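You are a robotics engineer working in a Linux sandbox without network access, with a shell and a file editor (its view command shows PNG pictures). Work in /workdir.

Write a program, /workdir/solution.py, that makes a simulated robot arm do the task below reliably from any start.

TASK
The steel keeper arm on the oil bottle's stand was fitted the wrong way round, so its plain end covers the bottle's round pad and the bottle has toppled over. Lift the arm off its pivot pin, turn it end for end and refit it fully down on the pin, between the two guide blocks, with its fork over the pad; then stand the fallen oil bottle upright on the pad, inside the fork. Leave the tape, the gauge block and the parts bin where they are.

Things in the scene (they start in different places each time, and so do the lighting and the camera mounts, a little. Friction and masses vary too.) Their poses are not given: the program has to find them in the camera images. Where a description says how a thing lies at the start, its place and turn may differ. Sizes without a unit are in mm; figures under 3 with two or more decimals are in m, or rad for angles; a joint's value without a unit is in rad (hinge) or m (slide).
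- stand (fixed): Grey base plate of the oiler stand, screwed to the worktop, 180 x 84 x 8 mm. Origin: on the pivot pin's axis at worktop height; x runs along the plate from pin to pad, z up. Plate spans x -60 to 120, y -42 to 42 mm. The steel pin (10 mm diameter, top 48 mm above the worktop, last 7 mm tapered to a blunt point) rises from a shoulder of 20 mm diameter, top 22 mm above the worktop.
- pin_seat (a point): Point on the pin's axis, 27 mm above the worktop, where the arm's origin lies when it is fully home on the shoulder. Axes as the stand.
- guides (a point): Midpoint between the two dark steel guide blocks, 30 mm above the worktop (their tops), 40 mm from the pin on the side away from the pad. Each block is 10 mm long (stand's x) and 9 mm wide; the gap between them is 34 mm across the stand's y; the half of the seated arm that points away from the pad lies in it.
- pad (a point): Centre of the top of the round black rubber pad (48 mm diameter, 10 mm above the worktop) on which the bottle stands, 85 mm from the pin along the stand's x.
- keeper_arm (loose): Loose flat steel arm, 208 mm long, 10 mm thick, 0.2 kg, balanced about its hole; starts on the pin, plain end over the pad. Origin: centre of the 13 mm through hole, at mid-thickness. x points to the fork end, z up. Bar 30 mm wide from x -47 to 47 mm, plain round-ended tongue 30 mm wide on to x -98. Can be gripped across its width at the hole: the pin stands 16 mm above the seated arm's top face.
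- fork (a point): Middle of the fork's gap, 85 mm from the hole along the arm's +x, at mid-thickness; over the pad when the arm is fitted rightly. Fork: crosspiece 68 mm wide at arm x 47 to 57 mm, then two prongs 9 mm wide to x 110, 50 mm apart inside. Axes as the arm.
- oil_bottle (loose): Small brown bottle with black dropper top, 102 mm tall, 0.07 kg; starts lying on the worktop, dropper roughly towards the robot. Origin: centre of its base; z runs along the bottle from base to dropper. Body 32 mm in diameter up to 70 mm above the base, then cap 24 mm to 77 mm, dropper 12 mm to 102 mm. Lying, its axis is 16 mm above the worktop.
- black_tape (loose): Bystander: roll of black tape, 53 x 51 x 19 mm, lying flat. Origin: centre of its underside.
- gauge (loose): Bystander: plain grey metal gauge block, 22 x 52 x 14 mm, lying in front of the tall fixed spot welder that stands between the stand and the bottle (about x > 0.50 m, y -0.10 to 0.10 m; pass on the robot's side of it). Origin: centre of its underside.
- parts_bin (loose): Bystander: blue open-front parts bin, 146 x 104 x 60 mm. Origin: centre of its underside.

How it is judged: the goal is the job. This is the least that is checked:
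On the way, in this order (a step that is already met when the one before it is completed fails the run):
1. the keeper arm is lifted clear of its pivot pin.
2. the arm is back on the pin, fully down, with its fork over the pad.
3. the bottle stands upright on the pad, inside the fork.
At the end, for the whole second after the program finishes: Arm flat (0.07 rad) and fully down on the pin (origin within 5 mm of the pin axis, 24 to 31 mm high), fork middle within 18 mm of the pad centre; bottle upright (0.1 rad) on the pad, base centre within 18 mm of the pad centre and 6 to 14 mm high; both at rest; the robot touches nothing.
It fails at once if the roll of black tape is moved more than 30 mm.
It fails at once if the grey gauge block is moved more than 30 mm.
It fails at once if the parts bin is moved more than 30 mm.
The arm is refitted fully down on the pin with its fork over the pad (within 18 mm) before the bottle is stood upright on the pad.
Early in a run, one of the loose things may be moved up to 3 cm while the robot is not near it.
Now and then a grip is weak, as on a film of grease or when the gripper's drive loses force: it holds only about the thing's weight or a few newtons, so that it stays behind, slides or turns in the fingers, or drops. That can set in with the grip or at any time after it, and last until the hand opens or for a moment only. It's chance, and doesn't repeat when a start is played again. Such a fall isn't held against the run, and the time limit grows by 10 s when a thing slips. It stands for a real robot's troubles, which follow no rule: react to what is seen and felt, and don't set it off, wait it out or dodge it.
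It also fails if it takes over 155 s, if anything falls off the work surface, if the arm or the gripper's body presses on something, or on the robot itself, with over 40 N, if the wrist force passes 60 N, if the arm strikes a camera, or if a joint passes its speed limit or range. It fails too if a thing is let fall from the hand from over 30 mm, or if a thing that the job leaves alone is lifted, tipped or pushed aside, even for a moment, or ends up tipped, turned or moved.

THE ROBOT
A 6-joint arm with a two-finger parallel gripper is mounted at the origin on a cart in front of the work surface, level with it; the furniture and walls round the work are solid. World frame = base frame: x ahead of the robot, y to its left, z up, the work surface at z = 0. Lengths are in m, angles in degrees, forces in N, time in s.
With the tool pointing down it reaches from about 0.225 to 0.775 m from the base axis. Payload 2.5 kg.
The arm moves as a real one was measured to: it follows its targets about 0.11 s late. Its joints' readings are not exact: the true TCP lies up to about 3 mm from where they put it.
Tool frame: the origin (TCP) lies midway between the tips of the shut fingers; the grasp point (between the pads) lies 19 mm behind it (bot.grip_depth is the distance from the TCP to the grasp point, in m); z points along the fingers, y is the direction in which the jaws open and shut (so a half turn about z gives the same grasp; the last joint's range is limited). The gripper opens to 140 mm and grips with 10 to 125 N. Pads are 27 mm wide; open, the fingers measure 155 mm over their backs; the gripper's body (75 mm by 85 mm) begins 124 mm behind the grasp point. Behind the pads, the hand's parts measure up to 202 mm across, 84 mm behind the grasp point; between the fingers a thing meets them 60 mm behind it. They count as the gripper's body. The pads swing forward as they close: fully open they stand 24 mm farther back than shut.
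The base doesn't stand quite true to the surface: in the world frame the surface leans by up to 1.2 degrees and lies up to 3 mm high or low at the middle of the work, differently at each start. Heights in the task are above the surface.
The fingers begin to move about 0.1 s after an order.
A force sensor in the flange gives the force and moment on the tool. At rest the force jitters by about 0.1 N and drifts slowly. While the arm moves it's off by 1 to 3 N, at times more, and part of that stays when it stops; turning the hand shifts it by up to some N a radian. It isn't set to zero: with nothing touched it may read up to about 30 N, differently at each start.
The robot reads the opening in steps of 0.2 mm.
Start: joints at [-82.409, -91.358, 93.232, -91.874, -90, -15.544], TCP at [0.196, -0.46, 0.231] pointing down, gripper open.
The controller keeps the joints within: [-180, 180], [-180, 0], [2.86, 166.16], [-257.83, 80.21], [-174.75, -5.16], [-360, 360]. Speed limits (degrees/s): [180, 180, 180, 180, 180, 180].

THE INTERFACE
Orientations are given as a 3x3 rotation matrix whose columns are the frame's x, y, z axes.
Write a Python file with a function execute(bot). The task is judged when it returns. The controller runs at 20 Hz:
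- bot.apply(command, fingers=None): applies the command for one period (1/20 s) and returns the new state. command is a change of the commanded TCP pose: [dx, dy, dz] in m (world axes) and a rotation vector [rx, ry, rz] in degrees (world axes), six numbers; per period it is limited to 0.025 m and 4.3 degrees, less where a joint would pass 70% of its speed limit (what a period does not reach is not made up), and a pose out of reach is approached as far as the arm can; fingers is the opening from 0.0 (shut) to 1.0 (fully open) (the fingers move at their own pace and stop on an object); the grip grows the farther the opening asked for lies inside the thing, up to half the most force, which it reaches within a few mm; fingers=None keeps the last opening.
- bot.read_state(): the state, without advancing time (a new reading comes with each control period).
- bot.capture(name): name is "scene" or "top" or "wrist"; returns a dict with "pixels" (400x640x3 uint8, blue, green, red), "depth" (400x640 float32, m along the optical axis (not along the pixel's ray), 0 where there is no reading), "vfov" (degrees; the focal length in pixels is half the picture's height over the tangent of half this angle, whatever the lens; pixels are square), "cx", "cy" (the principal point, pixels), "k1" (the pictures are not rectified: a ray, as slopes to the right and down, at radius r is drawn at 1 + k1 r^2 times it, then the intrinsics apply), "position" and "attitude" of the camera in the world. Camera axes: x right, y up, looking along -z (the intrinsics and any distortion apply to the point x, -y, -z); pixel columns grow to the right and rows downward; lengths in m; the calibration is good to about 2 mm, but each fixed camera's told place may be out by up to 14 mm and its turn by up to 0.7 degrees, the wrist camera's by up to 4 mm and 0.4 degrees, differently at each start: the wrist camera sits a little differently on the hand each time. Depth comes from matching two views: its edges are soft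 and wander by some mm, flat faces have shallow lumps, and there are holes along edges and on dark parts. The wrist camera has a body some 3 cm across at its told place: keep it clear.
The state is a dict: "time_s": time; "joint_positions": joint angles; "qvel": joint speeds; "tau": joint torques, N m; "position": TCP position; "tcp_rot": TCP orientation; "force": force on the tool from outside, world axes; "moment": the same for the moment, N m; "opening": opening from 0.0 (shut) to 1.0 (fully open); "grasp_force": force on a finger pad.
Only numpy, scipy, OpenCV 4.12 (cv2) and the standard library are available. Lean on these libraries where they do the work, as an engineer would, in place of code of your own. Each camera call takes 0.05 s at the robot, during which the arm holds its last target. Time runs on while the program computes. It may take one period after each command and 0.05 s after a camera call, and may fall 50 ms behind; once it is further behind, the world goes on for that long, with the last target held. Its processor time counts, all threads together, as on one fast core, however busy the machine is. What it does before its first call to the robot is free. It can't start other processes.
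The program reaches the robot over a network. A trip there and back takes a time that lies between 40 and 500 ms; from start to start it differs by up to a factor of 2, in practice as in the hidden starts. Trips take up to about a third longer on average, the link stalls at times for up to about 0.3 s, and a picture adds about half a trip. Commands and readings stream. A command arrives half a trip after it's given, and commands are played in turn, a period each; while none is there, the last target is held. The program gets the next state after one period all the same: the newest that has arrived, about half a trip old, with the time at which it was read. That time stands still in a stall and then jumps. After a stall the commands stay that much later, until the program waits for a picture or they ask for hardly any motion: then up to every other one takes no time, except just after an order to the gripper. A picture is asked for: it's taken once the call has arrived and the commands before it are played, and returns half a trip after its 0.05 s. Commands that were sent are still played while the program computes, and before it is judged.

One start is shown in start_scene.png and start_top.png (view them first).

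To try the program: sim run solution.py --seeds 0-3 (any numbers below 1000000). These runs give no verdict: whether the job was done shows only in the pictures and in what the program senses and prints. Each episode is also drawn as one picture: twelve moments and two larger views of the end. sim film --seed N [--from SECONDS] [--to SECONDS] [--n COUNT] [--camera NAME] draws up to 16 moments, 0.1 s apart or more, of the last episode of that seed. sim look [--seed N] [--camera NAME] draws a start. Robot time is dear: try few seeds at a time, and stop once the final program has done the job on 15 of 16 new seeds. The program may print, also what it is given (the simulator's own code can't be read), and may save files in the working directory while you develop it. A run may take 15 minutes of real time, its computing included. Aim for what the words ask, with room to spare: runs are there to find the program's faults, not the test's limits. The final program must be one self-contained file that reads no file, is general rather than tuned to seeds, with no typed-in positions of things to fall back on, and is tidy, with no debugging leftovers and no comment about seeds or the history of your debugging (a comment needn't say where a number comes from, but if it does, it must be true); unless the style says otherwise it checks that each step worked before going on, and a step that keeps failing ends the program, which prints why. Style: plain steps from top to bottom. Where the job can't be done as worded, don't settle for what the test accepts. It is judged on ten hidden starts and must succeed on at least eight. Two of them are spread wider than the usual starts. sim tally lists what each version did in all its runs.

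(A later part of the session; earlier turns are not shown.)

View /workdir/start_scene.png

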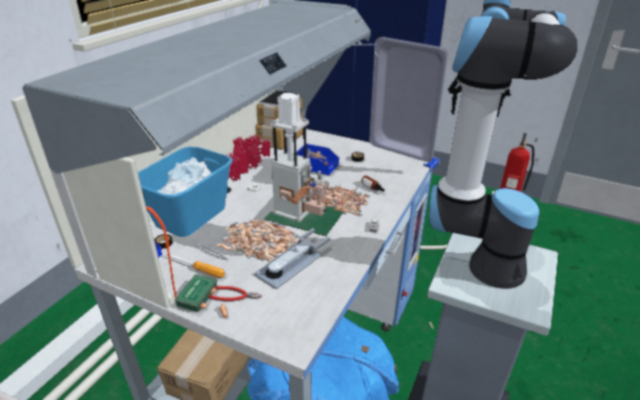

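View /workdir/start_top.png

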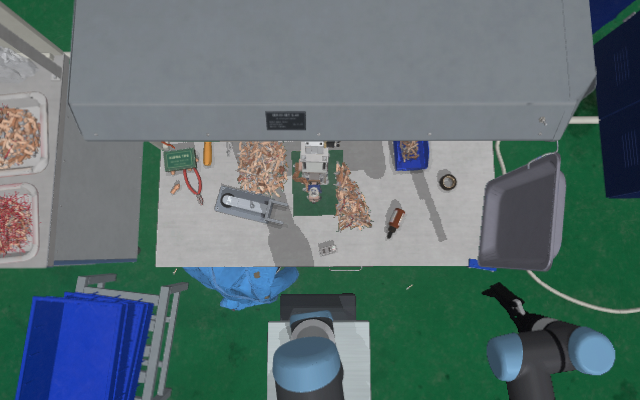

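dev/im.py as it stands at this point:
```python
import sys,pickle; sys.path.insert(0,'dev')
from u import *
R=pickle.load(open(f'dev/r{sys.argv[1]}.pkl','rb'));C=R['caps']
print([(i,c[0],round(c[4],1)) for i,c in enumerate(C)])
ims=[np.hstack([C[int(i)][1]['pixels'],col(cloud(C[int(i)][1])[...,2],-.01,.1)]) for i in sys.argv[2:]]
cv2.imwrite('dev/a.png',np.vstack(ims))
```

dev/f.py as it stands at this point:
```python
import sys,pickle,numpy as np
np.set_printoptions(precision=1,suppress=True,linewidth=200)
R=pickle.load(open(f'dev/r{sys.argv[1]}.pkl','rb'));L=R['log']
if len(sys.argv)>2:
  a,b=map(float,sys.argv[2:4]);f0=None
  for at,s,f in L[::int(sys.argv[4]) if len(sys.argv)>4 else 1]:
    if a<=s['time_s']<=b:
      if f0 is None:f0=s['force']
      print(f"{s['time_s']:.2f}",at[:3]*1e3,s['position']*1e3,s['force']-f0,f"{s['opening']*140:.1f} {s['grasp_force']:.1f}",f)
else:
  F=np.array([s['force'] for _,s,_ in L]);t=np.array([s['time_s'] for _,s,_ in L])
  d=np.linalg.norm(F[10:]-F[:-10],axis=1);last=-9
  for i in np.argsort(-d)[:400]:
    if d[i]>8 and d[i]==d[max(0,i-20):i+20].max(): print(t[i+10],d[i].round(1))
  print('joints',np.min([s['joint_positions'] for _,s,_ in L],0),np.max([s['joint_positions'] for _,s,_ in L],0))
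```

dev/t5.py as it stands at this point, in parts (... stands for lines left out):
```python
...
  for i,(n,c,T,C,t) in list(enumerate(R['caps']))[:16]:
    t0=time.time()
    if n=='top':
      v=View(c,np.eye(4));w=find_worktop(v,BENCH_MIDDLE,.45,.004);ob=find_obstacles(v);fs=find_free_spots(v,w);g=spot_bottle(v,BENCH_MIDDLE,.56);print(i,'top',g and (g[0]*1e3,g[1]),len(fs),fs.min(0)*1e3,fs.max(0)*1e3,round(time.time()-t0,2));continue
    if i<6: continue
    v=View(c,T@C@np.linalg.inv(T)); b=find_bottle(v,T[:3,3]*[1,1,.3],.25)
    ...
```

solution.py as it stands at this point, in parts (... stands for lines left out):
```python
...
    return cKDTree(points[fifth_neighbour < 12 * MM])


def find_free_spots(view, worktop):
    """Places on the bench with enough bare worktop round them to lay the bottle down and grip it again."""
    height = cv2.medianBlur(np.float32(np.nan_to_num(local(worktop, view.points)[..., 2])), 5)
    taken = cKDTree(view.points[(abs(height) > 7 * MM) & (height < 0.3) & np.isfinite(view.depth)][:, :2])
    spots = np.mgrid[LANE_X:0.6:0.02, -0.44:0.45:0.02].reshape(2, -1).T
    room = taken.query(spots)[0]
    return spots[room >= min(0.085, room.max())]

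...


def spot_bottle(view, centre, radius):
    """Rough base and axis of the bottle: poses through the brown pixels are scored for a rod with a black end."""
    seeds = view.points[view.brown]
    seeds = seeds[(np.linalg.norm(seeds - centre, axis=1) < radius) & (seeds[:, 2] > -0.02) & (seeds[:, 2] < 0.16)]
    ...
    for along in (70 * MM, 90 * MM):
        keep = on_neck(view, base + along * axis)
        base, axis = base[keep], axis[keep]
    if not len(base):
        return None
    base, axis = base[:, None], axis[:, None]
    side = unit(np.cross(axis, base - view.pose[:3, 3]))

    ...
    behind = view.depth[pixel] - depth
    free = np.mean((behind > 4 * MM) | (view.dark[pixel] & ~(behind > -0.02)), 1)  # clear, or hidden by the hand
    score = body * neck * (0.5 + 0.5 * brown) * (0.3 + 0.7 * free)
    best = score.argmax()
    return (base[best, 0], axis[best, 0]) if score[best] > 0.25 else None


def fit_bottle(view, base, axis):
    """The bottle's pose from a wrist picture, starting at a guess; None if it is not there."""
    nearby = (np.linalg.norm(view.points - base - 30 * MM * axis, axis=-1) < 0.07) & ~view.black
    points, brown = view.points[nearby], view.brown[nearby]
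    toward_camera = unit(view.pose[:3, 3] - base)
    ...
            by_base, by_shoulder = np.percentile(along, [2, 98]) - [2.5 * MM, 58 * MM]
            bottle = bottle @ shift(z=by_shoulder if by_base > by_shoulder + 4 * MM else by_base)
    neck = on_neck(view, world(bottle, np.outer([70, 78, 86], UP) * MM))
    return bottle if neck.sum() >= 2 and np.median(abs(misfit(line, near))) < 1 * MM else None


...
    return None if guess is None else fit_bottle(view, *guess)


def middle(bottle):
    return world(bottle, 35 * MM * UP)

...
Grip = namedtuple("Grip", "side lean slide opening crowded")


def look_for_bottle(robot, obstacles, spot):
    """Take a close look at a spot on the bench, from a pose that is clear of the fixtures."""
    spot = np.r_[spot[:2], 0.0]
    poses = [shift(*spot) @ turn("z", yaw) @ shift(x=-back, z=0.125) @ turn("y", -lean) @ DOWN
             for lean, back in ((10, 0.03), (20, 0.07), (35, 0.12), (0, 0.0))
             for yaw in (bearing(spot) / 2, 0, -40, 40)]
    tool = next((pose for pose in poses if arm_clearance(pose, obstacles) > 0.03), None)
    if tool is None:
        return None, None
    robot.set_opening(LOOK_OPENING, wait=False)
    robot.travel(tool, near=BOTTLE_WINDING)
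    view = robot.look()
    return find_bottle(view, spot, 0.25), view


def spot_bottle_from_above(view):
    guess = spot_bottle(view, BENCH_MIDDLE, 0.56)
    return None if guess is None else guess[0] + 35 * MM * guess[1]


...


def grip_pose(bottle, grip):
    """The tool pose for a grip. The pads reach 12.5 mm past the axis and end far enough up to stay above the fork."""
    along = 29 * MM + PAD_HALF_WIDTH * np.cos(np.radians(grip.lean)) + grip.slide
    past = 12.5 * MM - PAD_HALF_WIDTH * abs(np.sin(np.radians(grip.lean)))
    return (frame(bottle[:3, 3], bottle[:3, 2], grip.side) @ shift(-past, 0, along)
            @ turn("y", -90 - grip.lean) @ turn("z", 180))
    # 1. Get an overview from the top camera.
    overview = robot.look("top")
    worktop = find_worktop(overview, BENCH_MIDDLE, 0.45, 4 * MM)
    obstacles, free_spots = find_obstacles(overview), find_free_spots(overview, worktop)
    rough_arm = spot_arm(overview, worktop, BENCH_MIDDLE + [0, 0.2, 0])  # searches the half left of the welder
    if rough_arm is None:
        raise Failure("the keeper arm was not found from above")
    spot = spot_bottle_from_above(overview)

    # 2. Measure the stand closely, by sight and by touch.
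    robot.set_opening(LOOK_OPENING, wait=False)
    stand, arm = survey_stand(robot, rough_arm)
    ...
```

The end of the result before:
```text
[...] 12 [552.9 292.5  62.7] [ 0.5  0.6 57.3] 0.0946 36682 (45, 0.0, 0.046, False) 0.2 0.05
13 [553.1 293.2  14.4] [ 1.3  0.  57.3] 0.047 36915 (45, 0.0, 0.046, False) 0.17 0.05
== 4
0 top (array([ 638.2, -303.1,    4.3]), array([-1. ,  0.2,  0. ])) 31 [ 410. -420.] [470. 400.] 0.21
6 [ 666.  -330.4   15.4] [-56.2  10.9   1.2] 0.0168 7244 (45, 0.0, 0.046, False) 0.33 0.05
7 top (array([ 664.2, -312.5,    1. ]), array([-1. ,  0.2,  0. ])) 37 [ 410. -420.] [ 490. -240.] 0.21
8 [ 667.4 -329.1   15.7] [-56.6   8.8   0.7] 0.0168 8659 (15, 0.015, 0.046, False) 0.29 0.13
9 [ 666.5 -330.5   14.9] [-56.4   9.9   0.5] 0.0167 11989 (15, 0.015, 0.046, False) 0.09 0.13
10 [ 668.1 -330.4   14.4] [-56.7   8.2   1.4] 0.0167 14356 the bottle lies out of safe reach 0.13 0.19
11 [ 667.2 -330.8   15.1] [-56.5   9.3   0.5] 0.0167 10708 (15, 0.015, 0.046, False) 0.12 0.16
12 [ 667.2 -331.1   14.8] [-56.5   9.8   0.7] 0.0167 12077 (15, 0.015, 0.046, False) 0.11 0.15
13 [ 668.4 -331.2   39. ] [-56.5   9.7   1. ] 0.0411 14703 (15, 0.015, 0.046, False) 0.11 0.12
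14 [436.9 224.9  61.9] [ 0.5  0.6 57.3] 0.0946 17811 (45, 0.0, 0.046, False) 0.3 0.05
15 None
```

```bash
cd /workdir; python3 dev/im.py 4 14 15; cat > dev/t6.py <<'E'
import sys,pickle,time,glob; sys.path.insert(0,'.')
from solution import *
np.set_printoptions(precision=3,suppress=True,linewidth=200)
R=pickle.load(open(f'dev/r{sys.argv[1]}.pkl','rb'));n,c,T,C,t=R['caps'][int(sys.argv[2])]
v=View(c,T@C@np.linalg.inv(T) if n=='wrist' else np.eye(4))
for r in(.15,.25):
  g=spot_bottle(v,T[:3,3]*[1,1,.3],r);print(g, g and fit_bottle(v,*g))
m=np.uint8(np.dstack([v.dark,v.black,v.brown]))*255
cv2.imwrite('dev/b.png',cv2.resize(np.hstack([c['pixels'],m]),None,fx=1.5,fy=1.5))
E
python3 dev/t6.py 4 15
```

View /workdir/dev/b.png

```text
[(0, 'top', 0.0), (1, 'wrist', 6.5), (2, 'wrist', 10.8), (3, 'wrist', 23.8), (4, 'wrist', 28.0), (5, 'wrist', 45.4), (6, 'wrist', 50.5), (7, 'top', 53.7), (8, 'wrist', 56.8), (9, 'wrist', 59.1), (10, 'wrist', 66.7), (11, 'wrist', 70.0), (12, 'wrist', 71.7), (13, 'wrist', 79.1), (14, 'wrist', 86.8), (15, 'wrist', 94.9)]
(array([0.422, 0.218, 0.008]), array([0.335, 0.071, 0.94 ])) None
(array([0.422, 0.218, 0.008]), array([0.335, 0.071, 0.94 ])) None
```

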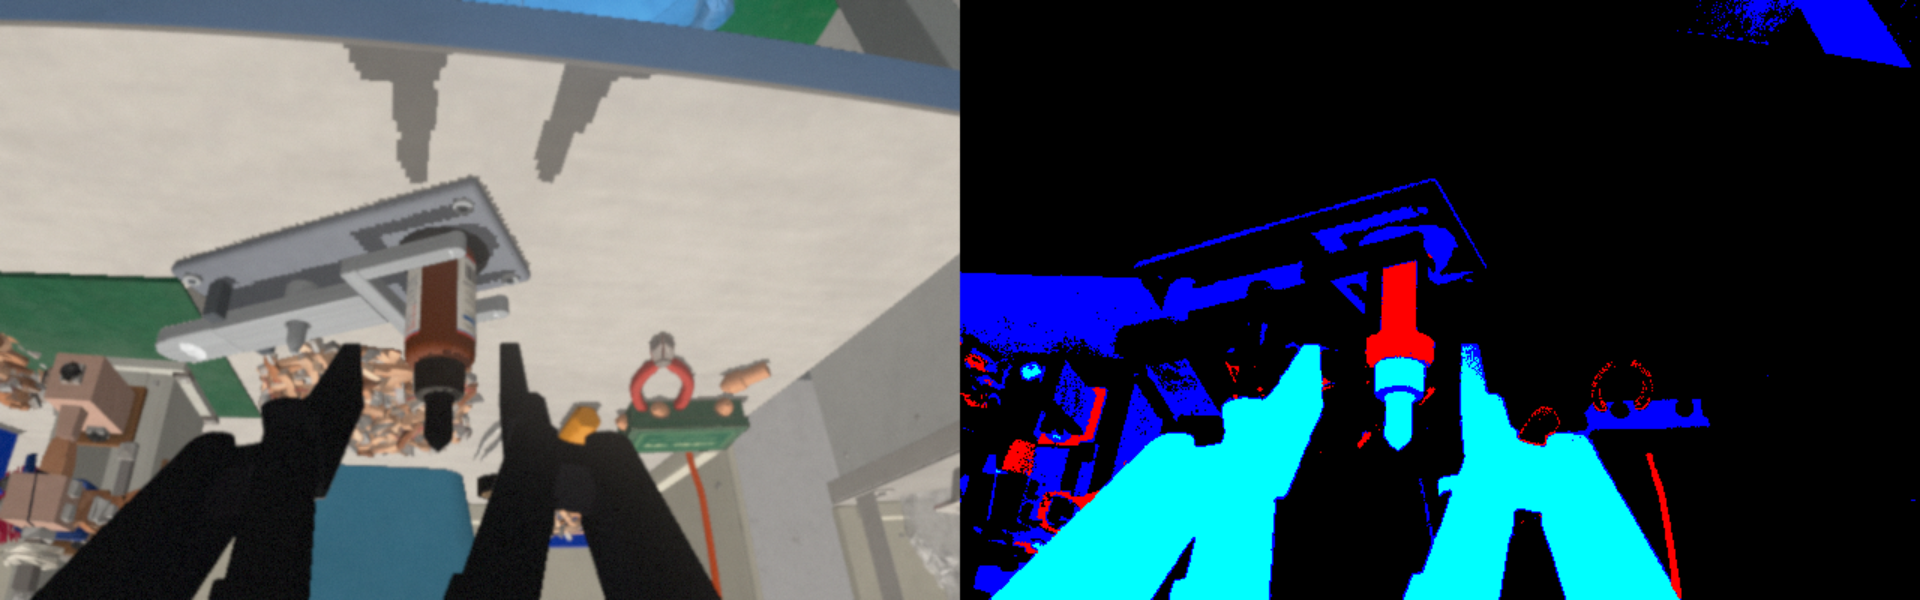

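```bash
cd /workdir; python3 - <<'E'
s=open('solution.py').read()
def rep(a,b):
    global s
    assert s.count(a)==1,(a,s.count(a)); s=s.replace(a,b)
def cut(a,b,new):
    global s
    i=s.index(a);j=s.index(b,i); s=s[:i]+new+s[j:]
rep('"""Rough base and axis of the bottle: poses through the brown pixels are scored for a rod with a black end."""',
    '"""Guesses at the bottle\'s base and axis, best first: poses through brown pixels, scored as a black-ended rod."""')
rep('''    if not len(base):
        return None
''','''    if not len(base):
        return []
''')
cut("    best = score.argmax()","\n\ndef fit_bottle",'''    base, axis, guesses = base[:, 0], axis[:, 0], []
    while len(guesses) < 4 and score.max() > 0.25:
        best = score.argmax()
        guesses.append((base[best], axis[best]))
        score[(axis @ axis[best] > np.cos(np.radians(15))) & (np.linalg.norm(base - base[best], axis=1) < 0.03)] = 0
    return guesses
''')
rep('''"""The bottle's pose from a wrist picture, starting at a guess; None if it is not there."""''','''"""Fit the bottle's wall to a wrist picture from a guess. Returns the points it explains and its pose, or None."""''')
cut("    return bottle if neck.sum()","def middle",'''    errors = abs(misfit(line, near))
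    if neck.sum() < 2 or np.median(errors) > 1 * MM:
        return None
    return np.count_nonzero(errors < 0.8 * MM), bottle


def find_bottle(view, centre, radius):
    """The bottle's pose from a wrist picture; None if it is not within `radius` of `centre`."""
    fits = [fit_bottle(view, *guess) for guess in spot_bottle(view, centre, radius)]
    return max(filter(None, fits), key=lambda fit: fit[0], default=(0, None))[1]


''')
rep('''    guess = spot_bottle(view, BENCH_MIDDLE, 0.56)
    return None if guess is None else guess[0] + 35 * MM * guess[1]''','''    return next((base + 35 * MM * axis for base, axis in spot_bottle(view, BENCH_MIDDLE, 0.56)), None)''')
cut("def look_for_bottle","def spot_bottle_from_above",'''def look_for_bottle(robot, obstacles, spot):
    """Look at a spot on the bench from above and, if need be, at a slant, from poses clear of the fixtures."""
    spot = np.r_[spot[:2], 0.0]
    robot.set_opening(LOOK_OPENING, wait=False)
    for stances in (((20, 0.06), (10, 0.03), (0, 0.0)), ((35, 0.12), (0, 0.2))):
        poses = [shift(*spot) @ turn("z", yaw) @ shift(x=-back, z=0.125) @ turn("y", -lean) @ DOWN
                 for lean, back in stances for yaw in (bearing(spot) / 2, 0, -40, 40)]
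        tool = next((pose for pose in poses if arm_clearance(pose, obstacles) > 0.03), None)
        if tool is not None:
            robot.travel(tool, near=BOTTLE_WINDING)
            view = robot.look()
            bottle = find_bottle(view, spot, 0.25)
            if bottle is not None:
                return bottle, view
    return None, None


''')
rep("def find_free_spots(view, worktop):","def find_free_spots(view, worktop, bottle_spot):")
rep('''    taken = cKDTree(view.points[(abs(height) > 7 * MM) & (height < 0.3) & np.isfinite(view.depth)][:, :2])
''','''    taken = view.points[(abs(height) > 7 * MM) & (height < 0.3) & np.isfinite(view.depth)][:, :2]
    if bottle_spot is not None:
        taken = taken[np.linalg.norm(taken - bottle_spot[:2], axis=1) > 0.06]
''')
rep("taken.query(spots)","cKDTree(taken).query(spots)")
rep('''    obstacles, free_spots = find_obstacles(overview), find_free_spots(overview, worktop)
''','')
rep('''    spot = spot_bottle_from_above(overview)
''','''    spot = spot_bottle_from_above(overview)
    obstacles, free_spots = find_obstacles(overview), find_free_spots(overview, worktop, spot)
''')
rep("reach 12.5 mm","reach 13 mm");rep("past = 12.5","past = 13")
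open('solution.py','w').write(s)
s=open('dev/t5.py').read()
s=s.replace("ob=find_obstacles(v);fs=find_free_spots(v,w);g=spot_bottle(v,BENCH_MIDDLE,.56);","ob=find_obstacles(v) if i==0 else ob;fs=find_free_spots(v,w,spot_bottle_from_above(v));g=spot_bottle(v,BENCH_MIDDLE,.56)[0];")
open('dev/t5.py','w').write(s)
E
OMP_NUM_THREADS=1 python3 dev/t5.py 2 3 4
cat > dev/inj.py <<'E'

# ---- forced drops: first time a condition holds while gripping, open the fingers for a moment
def _inject(s,f):
    r=_G['r']
    if 'mode' not in _G:
        _G['mode']=None
    if _G.get('busy',0)>0:
        _G['busy']-=1
        return 0.0 if _G['busy']==0 and f is None else f
    if r.held_width is None: return f
    arm=r.held_width<.031
    if arm and 'h0' not in _G: _G['h0']=r.at[5]
    key='a' if arm else 'b'
    if key not in _G and COND[key](r):
        _G[key]=1;_G['busy']=6;_R['ev'].append(f"{r.state['time_s']:.1f} INJECT {key} {r.at}")
        return .30
    return f
E
cat solution.py dev/wrap.py dev/inj.py > dev/run.py; echo "COND={'a':lambda r:_G['h0']-r.at[5]>70,'b':lambda r:r.at[1]>-.08}" >> dev/run.py; sim run dev/run.py --seeds 5-6
```

```text
== 2
0 top (array([ 631.5, -266.8,   11.5]), array([-1. ,  0.2,  0. ])) 7 [ 510. -360.] [ 570. -340.] 0.3
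6 None
7 [ 632.2 -262.1   14. ] [-55.6  13.8  -0.3] 0.0169 12449 (45, 0.0, 0.046, False) 0.69 0.05
8 [ 631.6 -262.9   12.8] [-55.4  14.5  -0.3] 0.0166 10486 (45, 0.0, 0.046, False) 0.44 0.05
9 [ 631.5 -262.4   36.8] [-55.6  13.7   0.5] 0.0411 16914 (45, 0.0, 0.046, False) 0.39 0.05
10 [508.5 294.5  63.9] [ 0.4 -1.  57.3] 0.0946 32287 (45, 0.0, 0.046, False) 0.39 0.05
11 [509.4 295.1  15.9] [ 0.6 -1.1 57.3] 0.0467 30576 (45, 0.0, 0.046, False) 0.38 0.05
== 3
0 top (array([ 510.7, -286. ,    9.5]), array([-1. ,  0.2,  0. ])) 53 [ 410. -380.] [550. 380.] 0.22
6 [ 540. -291.   21.] [-57.2   3.3   1.4] 0.017 6620 (45, 0.0, 0.046, False) 0.28 0.05
7 [ 540.1 -292.9   20.5] [-57.1   5.2   0.7] 0.0169 9944 (45, 0.0, 0.046, False) 0.33 0.05
8 [ 545.  -292.1   18.5] [-56.7  -3.1   7.4] 0.0193 10674 (45, 0.0, 0.046, False) 0.32 0.07
9 [ 539.8 -293.1   20.3] [-57.1   4.9   1.2] 0.0169 8394 (45, 0.0, 0.046, False) 0.3 0.05
10 [ 539.9 -292.9   20.5] [-57.1   5.1   0.8] 0.0169 10594 (45, 0.0, 0.046, False) 0.33 0.05
11 [ 540.6 -292.4   44.9] [-57.1   4.3   0.6] 0.0413 10961 (45, 0.0, 0.046, False) 0.38 0.05
12 [552.9 292.5  62.7] [ 0.5  0.6 57.3] 0.0946 36684 (45, 0.0, 0.046, False) 0.38 0.05
13 [553.1 293.2  14.4] [ 1.3  0.  57.3] 0.047 36915 (45, 0.0, 0.046, False) 0.31 0.05
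== 4
0 top (array([ 638.2, -303.1,    4.3]), array([-1. ,  0.2,  0. ])) 31 [ 410. -420.] [470. 400.] 0.32
6 [ 666.  -330.4   15.4] [-56.2  11.    1.2] 0.0168 7244 (45, 0.0, 0.046, False) 0.47 0.05
7 top (array([ 664.2, -312.5,    1. ]), array([-1. ,  0.2,  0. ])) 37 [ 410. -420.] [ 490. -240.] 0.16
8 [ 667.4 -329.1   15.7] [-56.6   8.8   0.7] 0.0168 8659 (45, 0.0, 0.046, False) 0.44 0.05
9 [ 666.5 -330.5   14.9] [-56.4   9.9   0.5] 0.0167 11989 (45, 0.0, 0.046, False) 0.22 0.05
10 [ 668.1 -330.4   14.4] [-56.7   8.3   1.3] 0.0167 14358 (45, 0.0, 0.046, False) 0.27 0.05
11 [ 667.2 -330.9   15.1] [-56.5   9.3   0.5] 0.0167 10708 (45, 0.0, 0.046, False) 0.22 0.05
12 [ 667.2 -331.1   14.8] [-56.5   9.8   0.7] 0.0167 12077 (45, 0.0, 0.046, False) 0.27 0.05
13 [ 668.4 -331.2   39. ] [-56.5   9.7   1. ] 0.0411 14702 (45, 0.0, 0.046, False) 0.28 0.05
14 [436.9 224.9  61.9] [ 0.5  0.6 57.3] 0.0946 17813 (45, 0.0, 0.046, False) 0.5 0.05
15 [435.2 225.6  14.3] [ 1.6  0.1 57.3] 0.0468 10734 (45, 0.0, 0.046, False) 0.36 0.05
seed 5: ran (143.86 s, 2.18 s of it while the program computed)
  peaks (forces smoothed over 0.04 s; joint_speed as a share of its limit): {'wrist_N': 25.98, 'joint_speed': 0.69}
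  printed:
    The keeper arm is not held as it should be; it will be taken up again.
    The keeper arm is home, with its fork over the pad.
    The bottle is not held as it should be; it will be taken up again.
    The bottle stands on the pad, inside the fork.
    rec 6
    1.0 spot_bottle_from_above [ 0.56 -0.29  0.  ] 
    11.3 survey_stand <[492.31 171.4    4.54] x76.7 z[-0.49 -0.64 57.29]> <[492.54 171.33  30.72] x-104.8 z[-0.08 -0.86 57.29]> <[-3.49 -1.3   0.24] x-0.0 z[-0.12  0.33 57.3 ]>
    18.3 feel [-2.06 -0.13  4.19] went 7.1 of 13.0
    18.3 touch_plate <[ 0.01  0.01 -1.09] x0.0 z[ 0.   0.  57.3]> 
    19.7 grip True 27.1 62.4
    22.0 hold_arm <[  0.22  -0.06 -10.18] x-0.0 z[  0.13  -0.41 -57.3 ]> 
    23.4 INJECT a [  0.49   0.17   0.07   0.59  -0.56 184.54]
    24.5 hold_arm None 
    24.5 refit_arm <[492.09 171.11  30.44] x102.7 z[-0.49 -0.64 57.29]> 
    28.0 locate_arm <[491.99 171.26  29.43] x161.9 z[-0.43 -0.91 57.29]>  
    28.0 is_fitted False <[ 0.11  0.14 25.99] x85.2 z[-0.26 -0.12 57.3 ]>
    28.0 arm_grip <[492.06 171.43  18.98] x161.9 z[  0.43   0.91 -57.29]> 
    34.7 feel None went 8.0 of 8.0
    35.9 grip True 26.7 62.4
    38.2 hold_arm <[ 0.88 -0.4  -9.22] x-0.2 z[ -0.22  -0.18 -57.3 ]> 
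    41.1 hold_arm <[ 0.56 -0.42 -9.26] x-0.2 z[ -0.17  -0.16 -57.3 ]> 
    51.8 feel None went 28.0 of 28.0
    51.8 refit_arm <[492.09 171.11  30.44] x76.7 z[-0.49 -0.64 57.29]> 
    55.5 locate_arm <[492.02 170.98  29.42] x76.3 z[-0.5  -0.67 57.29]>  
    55.5 is_fitted True <[-0.15  0.04 25.98] x-0.4 z[-0.04  0.01 57.3 ]>
    60.2 locate_bottle <[ 556.89 -296.61   10.97] x-118.5 z[-44.82  35.68   0.83]>  
    60.2 plan_bottle_grip [ 0.   -0.01  1.  ] 45 0.0 0.046 False 
    66.9 feel None went 4.0 of 4.0
    68.0 grip True 28.1 63.7
    69.8 hold_bottle <[29.89 -1.06 26.26] x7.3 z[-40.6    0.6  -40.43]> 
    69.8 pick_bottle <[29.89 -1.06 26.26] x7.3 z[-40.6    0.6  -40.43]> 
    73.0 INJECT b [ 0.41 -0.08  0.12 -0.   -0.   35.17]
    74.3 hold_bottle None 
    74.3 stand_bottle None 
    81.4 locate_bottle <[403.9  -53.7   16.76] x145.2 z[-34.48 -45.76  -0.67]>  
    81.4 is_standing False <[-324.22   34.15    6.57] x65.8 z[-52.47  23.03   0.14]>
    81.4 plan_bottle_grip [-0.   -0.01  1.  ] 15 0.015 0.039 True 
    99.6 feel None went 30.2 of 30.0
    100.8 grip True 27.9 61.2
    102.7 hold_bottle <[58.24 -1.48  7.3 ] x5.2 z[-55.15   1.69 -15.45]> 
    102.7 pick_bottle <[58.24 -1.48  7.3 ] x5.2 z[-55.15   1.69 -15.45]> 
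    112.9 feel [-1.16 -0.77  4.43] went 11.2 of 13.0
    112.9 lay_bottle_again None 
    116.0 is_standing False <[-532.88  -66.98    2.49] x-153.9 z[-12.7   55.86   1.03]>
    116.0 plan_bottle_grip [ 0.   -0.01  1.  ] 45 0.0 0.046 False 
    123.4 feel None went 4.0 of 4.0
    124.5 grip True 28.1 63.6
    126.4 hold_bottle <[26.98  0.02 29.06] x6.8 z[-38.04  -0.31 -42.85]> 
    126.4 pick_bottle <[26.98  0.02 29.06] x6.8 z[-38.04  -0.31 -42.85]> 
    134.1 hold_bottle <[26.91  0.58 28.77] x3.2 z[-37.83  -1.15 -43.02]> 
    139.0 feel [-1.41 -0.16  4.28] went 5.9 of 13.0
    139.0 stand_bottle None 
    141.9 is_standing True <[-1.05  0.7   0.79] x126.0 z[-0.64 -0.57 57.29]>
seed 6: ran (128.05 s, 2.02 s of it while the program computed)
  peaks (forces smoothed over 0.04 s; joint_speed as a share of its limit): {'wrist_N': 30.95, 'joint_speed': 0.67}
  printed:
    The keeper arm is not held as it should be; it will be taken up again.
    The keeper arm is home, with its fork over the pad.
    The bottle is not held as it should be; it will be taken up again.
    The bottle stands on the pad, inside the fork.
    rec 5
    0.9 spot_bottle_from_above [ 0.53 -0.33  0.02] 
    10.8 survey_stand <[445.45 180.95   9.53] x82.6 z[ 0.64 -0.04 57.3 ]> <[446.   181.55  36.58] x-98.0 z[ 0.76 -0.11 57.29]> <[-0.2  -1.02  0.04] x-0.0 z[ 0.09  0.28 57.3 ]>
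    19.0 feel [-1.79  0.24  3.9 ] went 10.1 of 13.0
    19.0 touch_plate <[-0.05  0.   -4.05] x0.0 z[ 0.   0.  57.3]> 
    20.6 grip True 27.1 62.1
    22.6 hold_arm <[ -0.13   0.04 -13.07] x-0.0 z[  0.03  -0.2  -57.3 ]> 
    24.1 INJECT a [  0.45   0.18   0.06   0.03   0.6  191.  ]
    25.1 hold_arm None 
    25.1 refit_arm <[445.71 180.93  32.47] x108.8 z[ 0.64 -0.04 57.3 ]> 
    28.5 locate_arm <[445.33 181.26  32.57] x163.4 z[ 0.51 -0.22 57.3 ]>  
    28.5 is_fitted False <[ 0.28  0.42 27.09] x80.7 z[-0.2   0.11 57.3 ]>
    28.5 arm_grip <[445.24 181.3   22.68] x163.4 z[ -0.51   0.22 -57.3 ]> 
    35.1 feel None went 8.0 of 8.0
    36.2 grip True 26.6 62.5
    38.3 hold_arm <[ 0.24 -0.15 -8.84] x-0.1 z[ -0.13   0.29 -57.3 ]> 
    41.1 hold_arm <[-0.   -0.25 -8.92] x-0.1 z[ -0.1    0.21 -57.3 ]> 
    51.6 feel None went 28.0 of 28.0
    51.6 refit_arm <[445.71 180.93  32.47] x82.6 z[ 0.64 -0.04 57.3 ]> 
    55.1 locate_arm <[445.68 180.99  32.51] x82.6 z[ 0.7  -0.04 57.3 ]>  
    55.1 is_fitted True <[ 0.05  0.04 27.04] x-0.0 z[ 0.01 -0.06 57.3 ]>
    59.6 locate_bottle <[ 576.99 -305.08   18.22] x121.5 z[-46.9  -32.91   0.64]>  
    59.6 plan_bottle_grip [0.02 0.   1.  ] 15 0.0 0.046 False 
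    66.3 feel None went 4.0 of 4.0
    67.3 grip True 28.4 63.7
    69.2 hold_bottle <[43.43 -0.52  2.78] x10.8 z[-55.2    0.35 -15.35]> 
    69.2 pick_bottle <[43.43 -0.52  2.78] x10.8 z[-55.2    0.35 -15.35]> 
    76.4 feel [-2.13  0.23  4.82] went 7.0 of 13.0
    76.4 lay_bottle_again None 
    79.2 is_standing False <[-525.27 -186.85    4.59] x-169.3 z[-7.63 56.79  0.13]>
    79.2 plan_bottle_grip [0.02 0.   1.  ] 45 0.0 0.046 False 
    86.1 feel None went 4.0 of 4.0
    87.1 grip True 28.1 63.5
    88.9 hold_bottle <[29.74 -0.12 25.82] x4.5 z[-40.41  -0.59 -40.62]> 
    88.9 pick_bottle <[29.74 -0.12 25.82] x4.5 z[-40.41  -0.59 -40.62]> 
    91.8 INJECT b [ 0.41 -0.07  0.12 -0.   -0.   66.39]
    93.0 hold_bottle None 
    93.0 stand_bottle None 
    100.2 locate_bottle <[388.84 -39.93  23.41] x171.7 z[ -6.9  -56.88   0.16]>  
    100.2 is_standing False <[-311.33   27.96    7.47] x89.5 z[-57.3   -0.46   0.13]>
    100.2 plan_bottle_grip [0.01 0.   1.  ] 45 0.0 0.046 False 
    108.8 feel None went 4.0 of 4.0
    109.8 grip True 28.2 62.8
    111.8 hold_bottle <[29.44 -0.02 25.36] x2.1 z[-40.41  -0.62 -40.62]> 
    111.8 pick_bottle <[29.44 -0.02 25.36] x2.1 z[-40.41  -0.62 -40.62]> 
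    118.3 hold_bottle <[29.55  0.23 24.94] x3.8 z[-40.59  -0.62 -40.44]> 
    123.1 feel [ 0.57 -0.46  5.52] went 5.8 of 13.0
    123.1 stand_bottle None 
    126.1 is_standing True <[-1.23  0.84  2.02] x125.4 z[ 0.7  -1.2  57.28]>
seed 5 drawn, picture: /workdir/pics/film_13_5.png
seed 6 drawn, picture: /workdir/pics/film_13_6.png
2 run
```

View /workdir/pics/film_13_5.png

```bash
cd /workdir; python3 dev/im.py 6 10 11 12 13 14; python3 dev/f.py 6 17.5 23 3; cat > dev/t7.py <<'E'
import sys,pickle,time,glob; sys.path.insert(0,'.')
from solution import *
np.set_printoptions(precision=3,suppress=True,linewidth=200)
R=pickle.load(open(f'dev/r5.pkl','rb'));ob=find_obstacles(View(R['caps'][0][1],np.eye(4)))
B=frame([.577,-.305,.018],[-46.9,-32.9,0],UP)
for l in (52,45,37,30,22):
  T=grip_pose(B,Grip(UP,l,0,0,0))
  for P in (T,T@shift(z=-.06),shift(z=.1)@T):
    j=posture(P);print(l,round(arm_clearance(P,ob),3),j[-1],j[-2],ob.data[ob.query(j[-1])[1]])
n,c,T,C,t=R['caps'][8]
cv2.imwrite('dev/b.png',np.hstack([R['caps'][0][1]['pixels'],c['pixels']]))
E
python3 dev/t7.py
```

View /workdir/dev/a.png

View /workdir/dev/b.png

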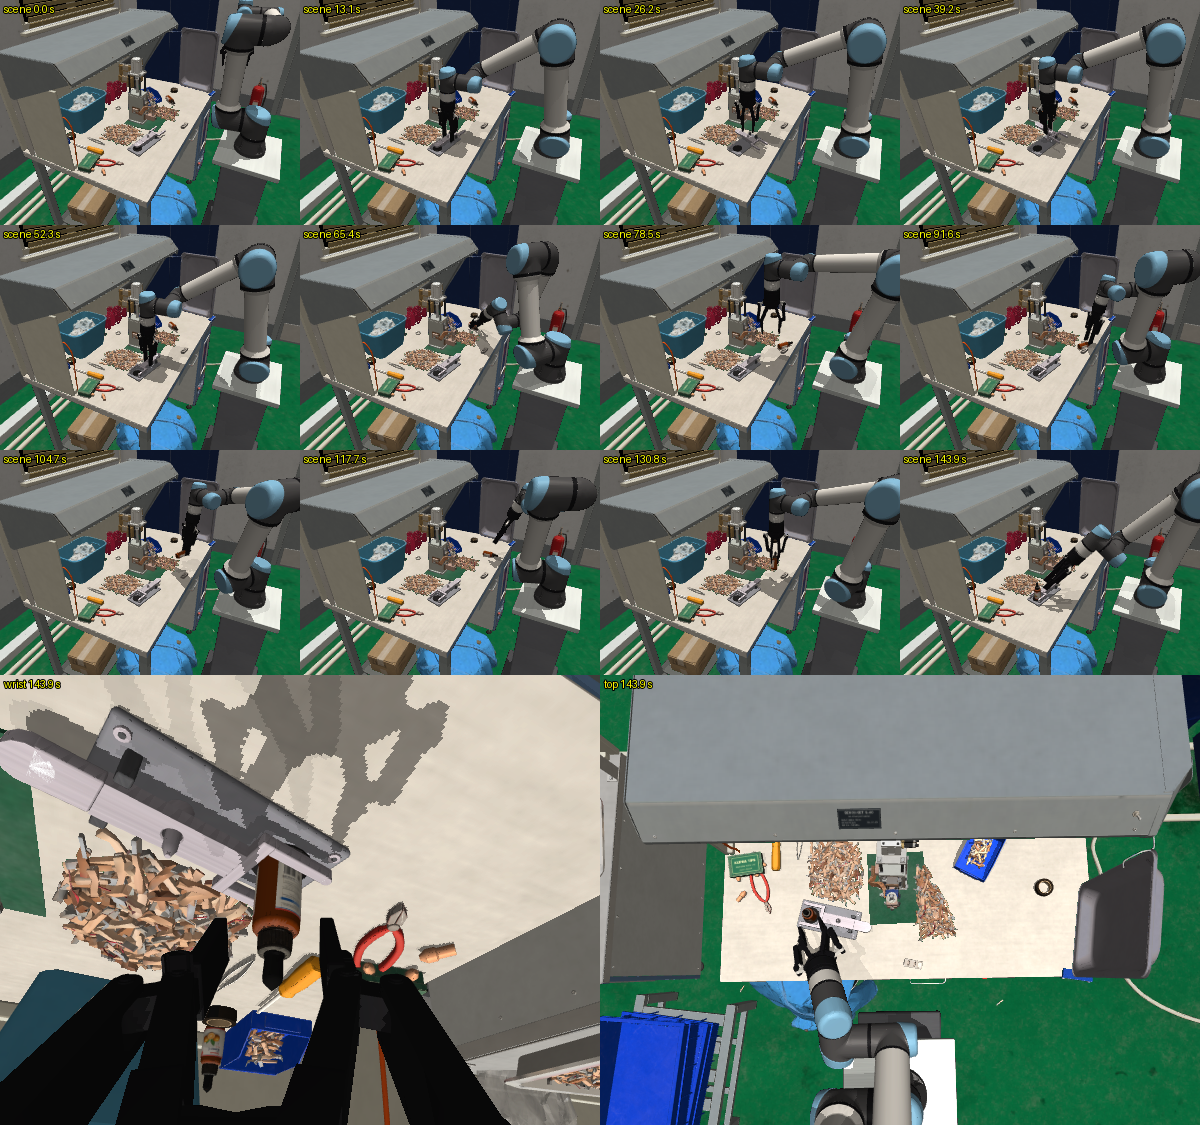

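```text
[(0, 'top', 0.0), (1, 'wrist', 6.2), (2, 'wrist', 10.3), (3, 'wrist', 21.1), (4, 'wrist', 27.0), (5, 'wrist', 37.2), (6, 'wrist', 40.1), (7, 'wrist', 54.6), (8, 'wrist', 59.3), (9, 'wrist', 62.1), (10, 'wrist', 68.9), (11, 'wrist', 76.5), (12, 'wrist', 80.5), (13, 'wrist', 84.5), (14, 'wrist', 101.8), (15, 'wrist', 115.0), (16, 'wrist', 118.3), (17, 'wrist', 125.4), (18, 'wrist', 133.2), (19, 'wrist', 141.0)]
17.52 [492.3 171.3   9.4] [492.3 171.3  10.7] [0. 0. 0.] 46.0 0.0 None
17.69 [492.3 171.3   9.2] [492.3 171.3  10.3] [-1.5 -0.1  3.6] 46.0 1.9 None
17.84 [492.3 171.3  10.4] [492.4 171.3  10.2] [-3.9 -0.8 10.4] 46.0 5.4 None
17.98 [492.3 171.3  10.4] [492.4 171.3  10.2] [-5.1 -0.9 12.7] 46.0 6.7 None
18.12 [492.3 171.3  10.4] [492.4 171.3  10.2] [-7.4 -1.9 19.3] 46.0 9.9 None
18.27 [492.3 171.3  10.4] [492.5 171.3  10.2] [-8.6 -1.8 20.2] 46.0 10.2 None
18.43 [492.3 171.3  10.4] [492.3 171.3  10.4] [ 0.3  0.4 -0.1] 46.0 0.0 None
18.57 [492.5 171.5  14. ] [492.3 171.3  10.4] [0.1 0.2 0. ] 46.0 0.0 None
18.72 [492.6 171.6  15.6] [492.3 171.3  10.4] [-0.2  0.4 -0.2] 46.0 0.0 None
18.87 [492.6 171.6  15.6] [492.3 171.3  10.4] [ 0.4  0.1 -0.3] 46.0 0.0 None
19.03 [492.6 171.6  15.6] [492.2 171.4  11.5] [ 0.1  0.6 -0.5] 46.0 0.0 None
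19.18 [492.6 171.6  15.6] [492.6 171.5  15. ] [-0.1  1.1  0.1] 46.0 0.0 None
19.33 [492.6 171.6  15.6] [492.6 171.5  15.6] [ 0.2  0.6 -0.2] 46.0 0.0 None
19.49 [492.6 171.6  15.6] [492.9 171.6  16. ] [ 0.2 -0.1  3. ] 27.1 62.3 None
19.62 [492.6 171.6  15.6] [492.9 171.6  16. ] [0.5 0.1 3.9] 27.1 62.3 None
19.76 [492.6 171.5  15.7] [492.6 171.6  15.7] [0.8 0.1 0.4] 29.5 9.9 None
19.91 [492.5 171.5  17.7] [492.6 171.5  15.7] [1.2 0.  1. ] 29.7 7.8 None
20.01 [492.5 171.5  24.3] [492.6 171.6  15.7] [ 0.6 -0.4  0.7] 29.7 7.8 None
20.16 [492.4 171.4  32.8] [492.6 171.5  15.7] [ 0.9 -0.3  0.8] 29.7 7.8 None
20.39 [492.3 171.3  41.4] [492.5 171.5  15.9] [ 1.3 -0.1 -0.4] 29.7 7.7 None
20.43 [492.3 171.2  50. ] [492.5 171.5  16.2] [ 1.1 -0.2 -0.8] 29.7 7.6 None
20.57 [492.2 171.1  57.6] [492.4 171.5  20.2] [ 1.6  0.4 -3. ] 26.6 66.7 None
20.82 [492.2 171.   61.1] [492.4 171.4  31.6] [ 0.7 -0.3 -3.1] 26.6 66.7 None
20.97 [492.2 171.   61.4] [492.1 171.3  37.7] [ 0.3  0.2 -2.6] 26.6 66.7 None
21.13 [492.2 171.   61.4] [492.1 171.2  47.1] [ 1.4 -0.5 -2.3] 26.6 66.7 None
22.17 [492.1 171.   62. ] [492.  171.   61.2] [ 1.3  0.4 -2.9] 26.6 66.7 None
22.31 [491.9 170.9  65.3] [492.  171.   61.3] [ 1.6  0.3 -2.8] 26.6 66.7 None
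22.46 [491.9 170.9  65.3] [492.  171.   61.2] [ 1.4  0.2 -2.6] 26.6 66.7 None
22.61 [491.9 170.9  65.3] [492.  171.1  61.3] [ 1.3  0.8 -3. ] 26.6 66.7 None
22.76 [491.8 170.9  65.3] [491.8 170.9  63.7] [ 1.1  0.3 -2.4] 26.6 66.7 None
22.91 [491.8 170.8  65.3] [491.7 170.9  65. ] [ 0.6  0.3 -2.9] 26.6 66.7 None
52 -0.026 [ 0.325 -0.482  0.227] [ 0.291 -0.393  0.257] [ 0.336 -0.513  0.223]
52 -0.017 [ 0.286 -0.509  0.264] [ 0.261 -0.421  0.302] [ 0.33  -0.521  0.266]
52 -0.032 [ 0.325 -0.482  0.327] [ 0.291 -0.393  0.357] [ 0.338 -0.506  0.333]
45 -0.01 [ 0.347 -0.467  0.257] [ 0.308 -0.377  0.277] [ 0.335 -0.514  0.264]
45 -0.03 [ 0.312 -0.491  0.3  ] [ 0.28  -0.4    0.326] [ 0.332 -0.512  0.308]
45 -0.019 [ 0.347 -0.467  0.357] [ 0.308 -0.377  0.377] [ 0.339 -0.507  0.362]
37 0.016 [ 0.375 -0.447  0.287] [ 0.331 -0.358  0.298] [ 0.339 -0.511  0.305]
37 -0.02 [ 0.346 -0.467  0.335] [ 0.307 -0.377  0.35 ] [ 0.338 -0.506  0.333]
37 0.011 [ 0.375 -0.447  0.387] [ 0.331 -0.358  0.398] [ 0.34  -0.508  0.392]
30 0.045 [ 0.403 -0.427  0.309] [ 0.353 -0.341  0.314] [ 0.34  -0.508  0.328]
30 0.014 [ 0.379 -0.444  0.361] [ 0.333 -0.356  0.369] [ 0.339 -0.507  0.362]
30 0.035 [ 0.403 -0.427  0.409] [ 0.353 -0.341  0.414] [ 0.408 -0.517  0.437]
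22 0.069 [ 0.438 -0.403  0.328] [ 0.381 -0.32   0.329] [ 0.34  -0.507  0.341]
22 0.054 [ 0.419 -0.416  0.384] [ 0.366 -0.331  0.386] [ 0.406 -0.52   0.427]
22 0.058 [ 0.438 -0.403  0.428] [ 0.381 -0.32   0.429] [ 0.412 -0.518  0.441]
```

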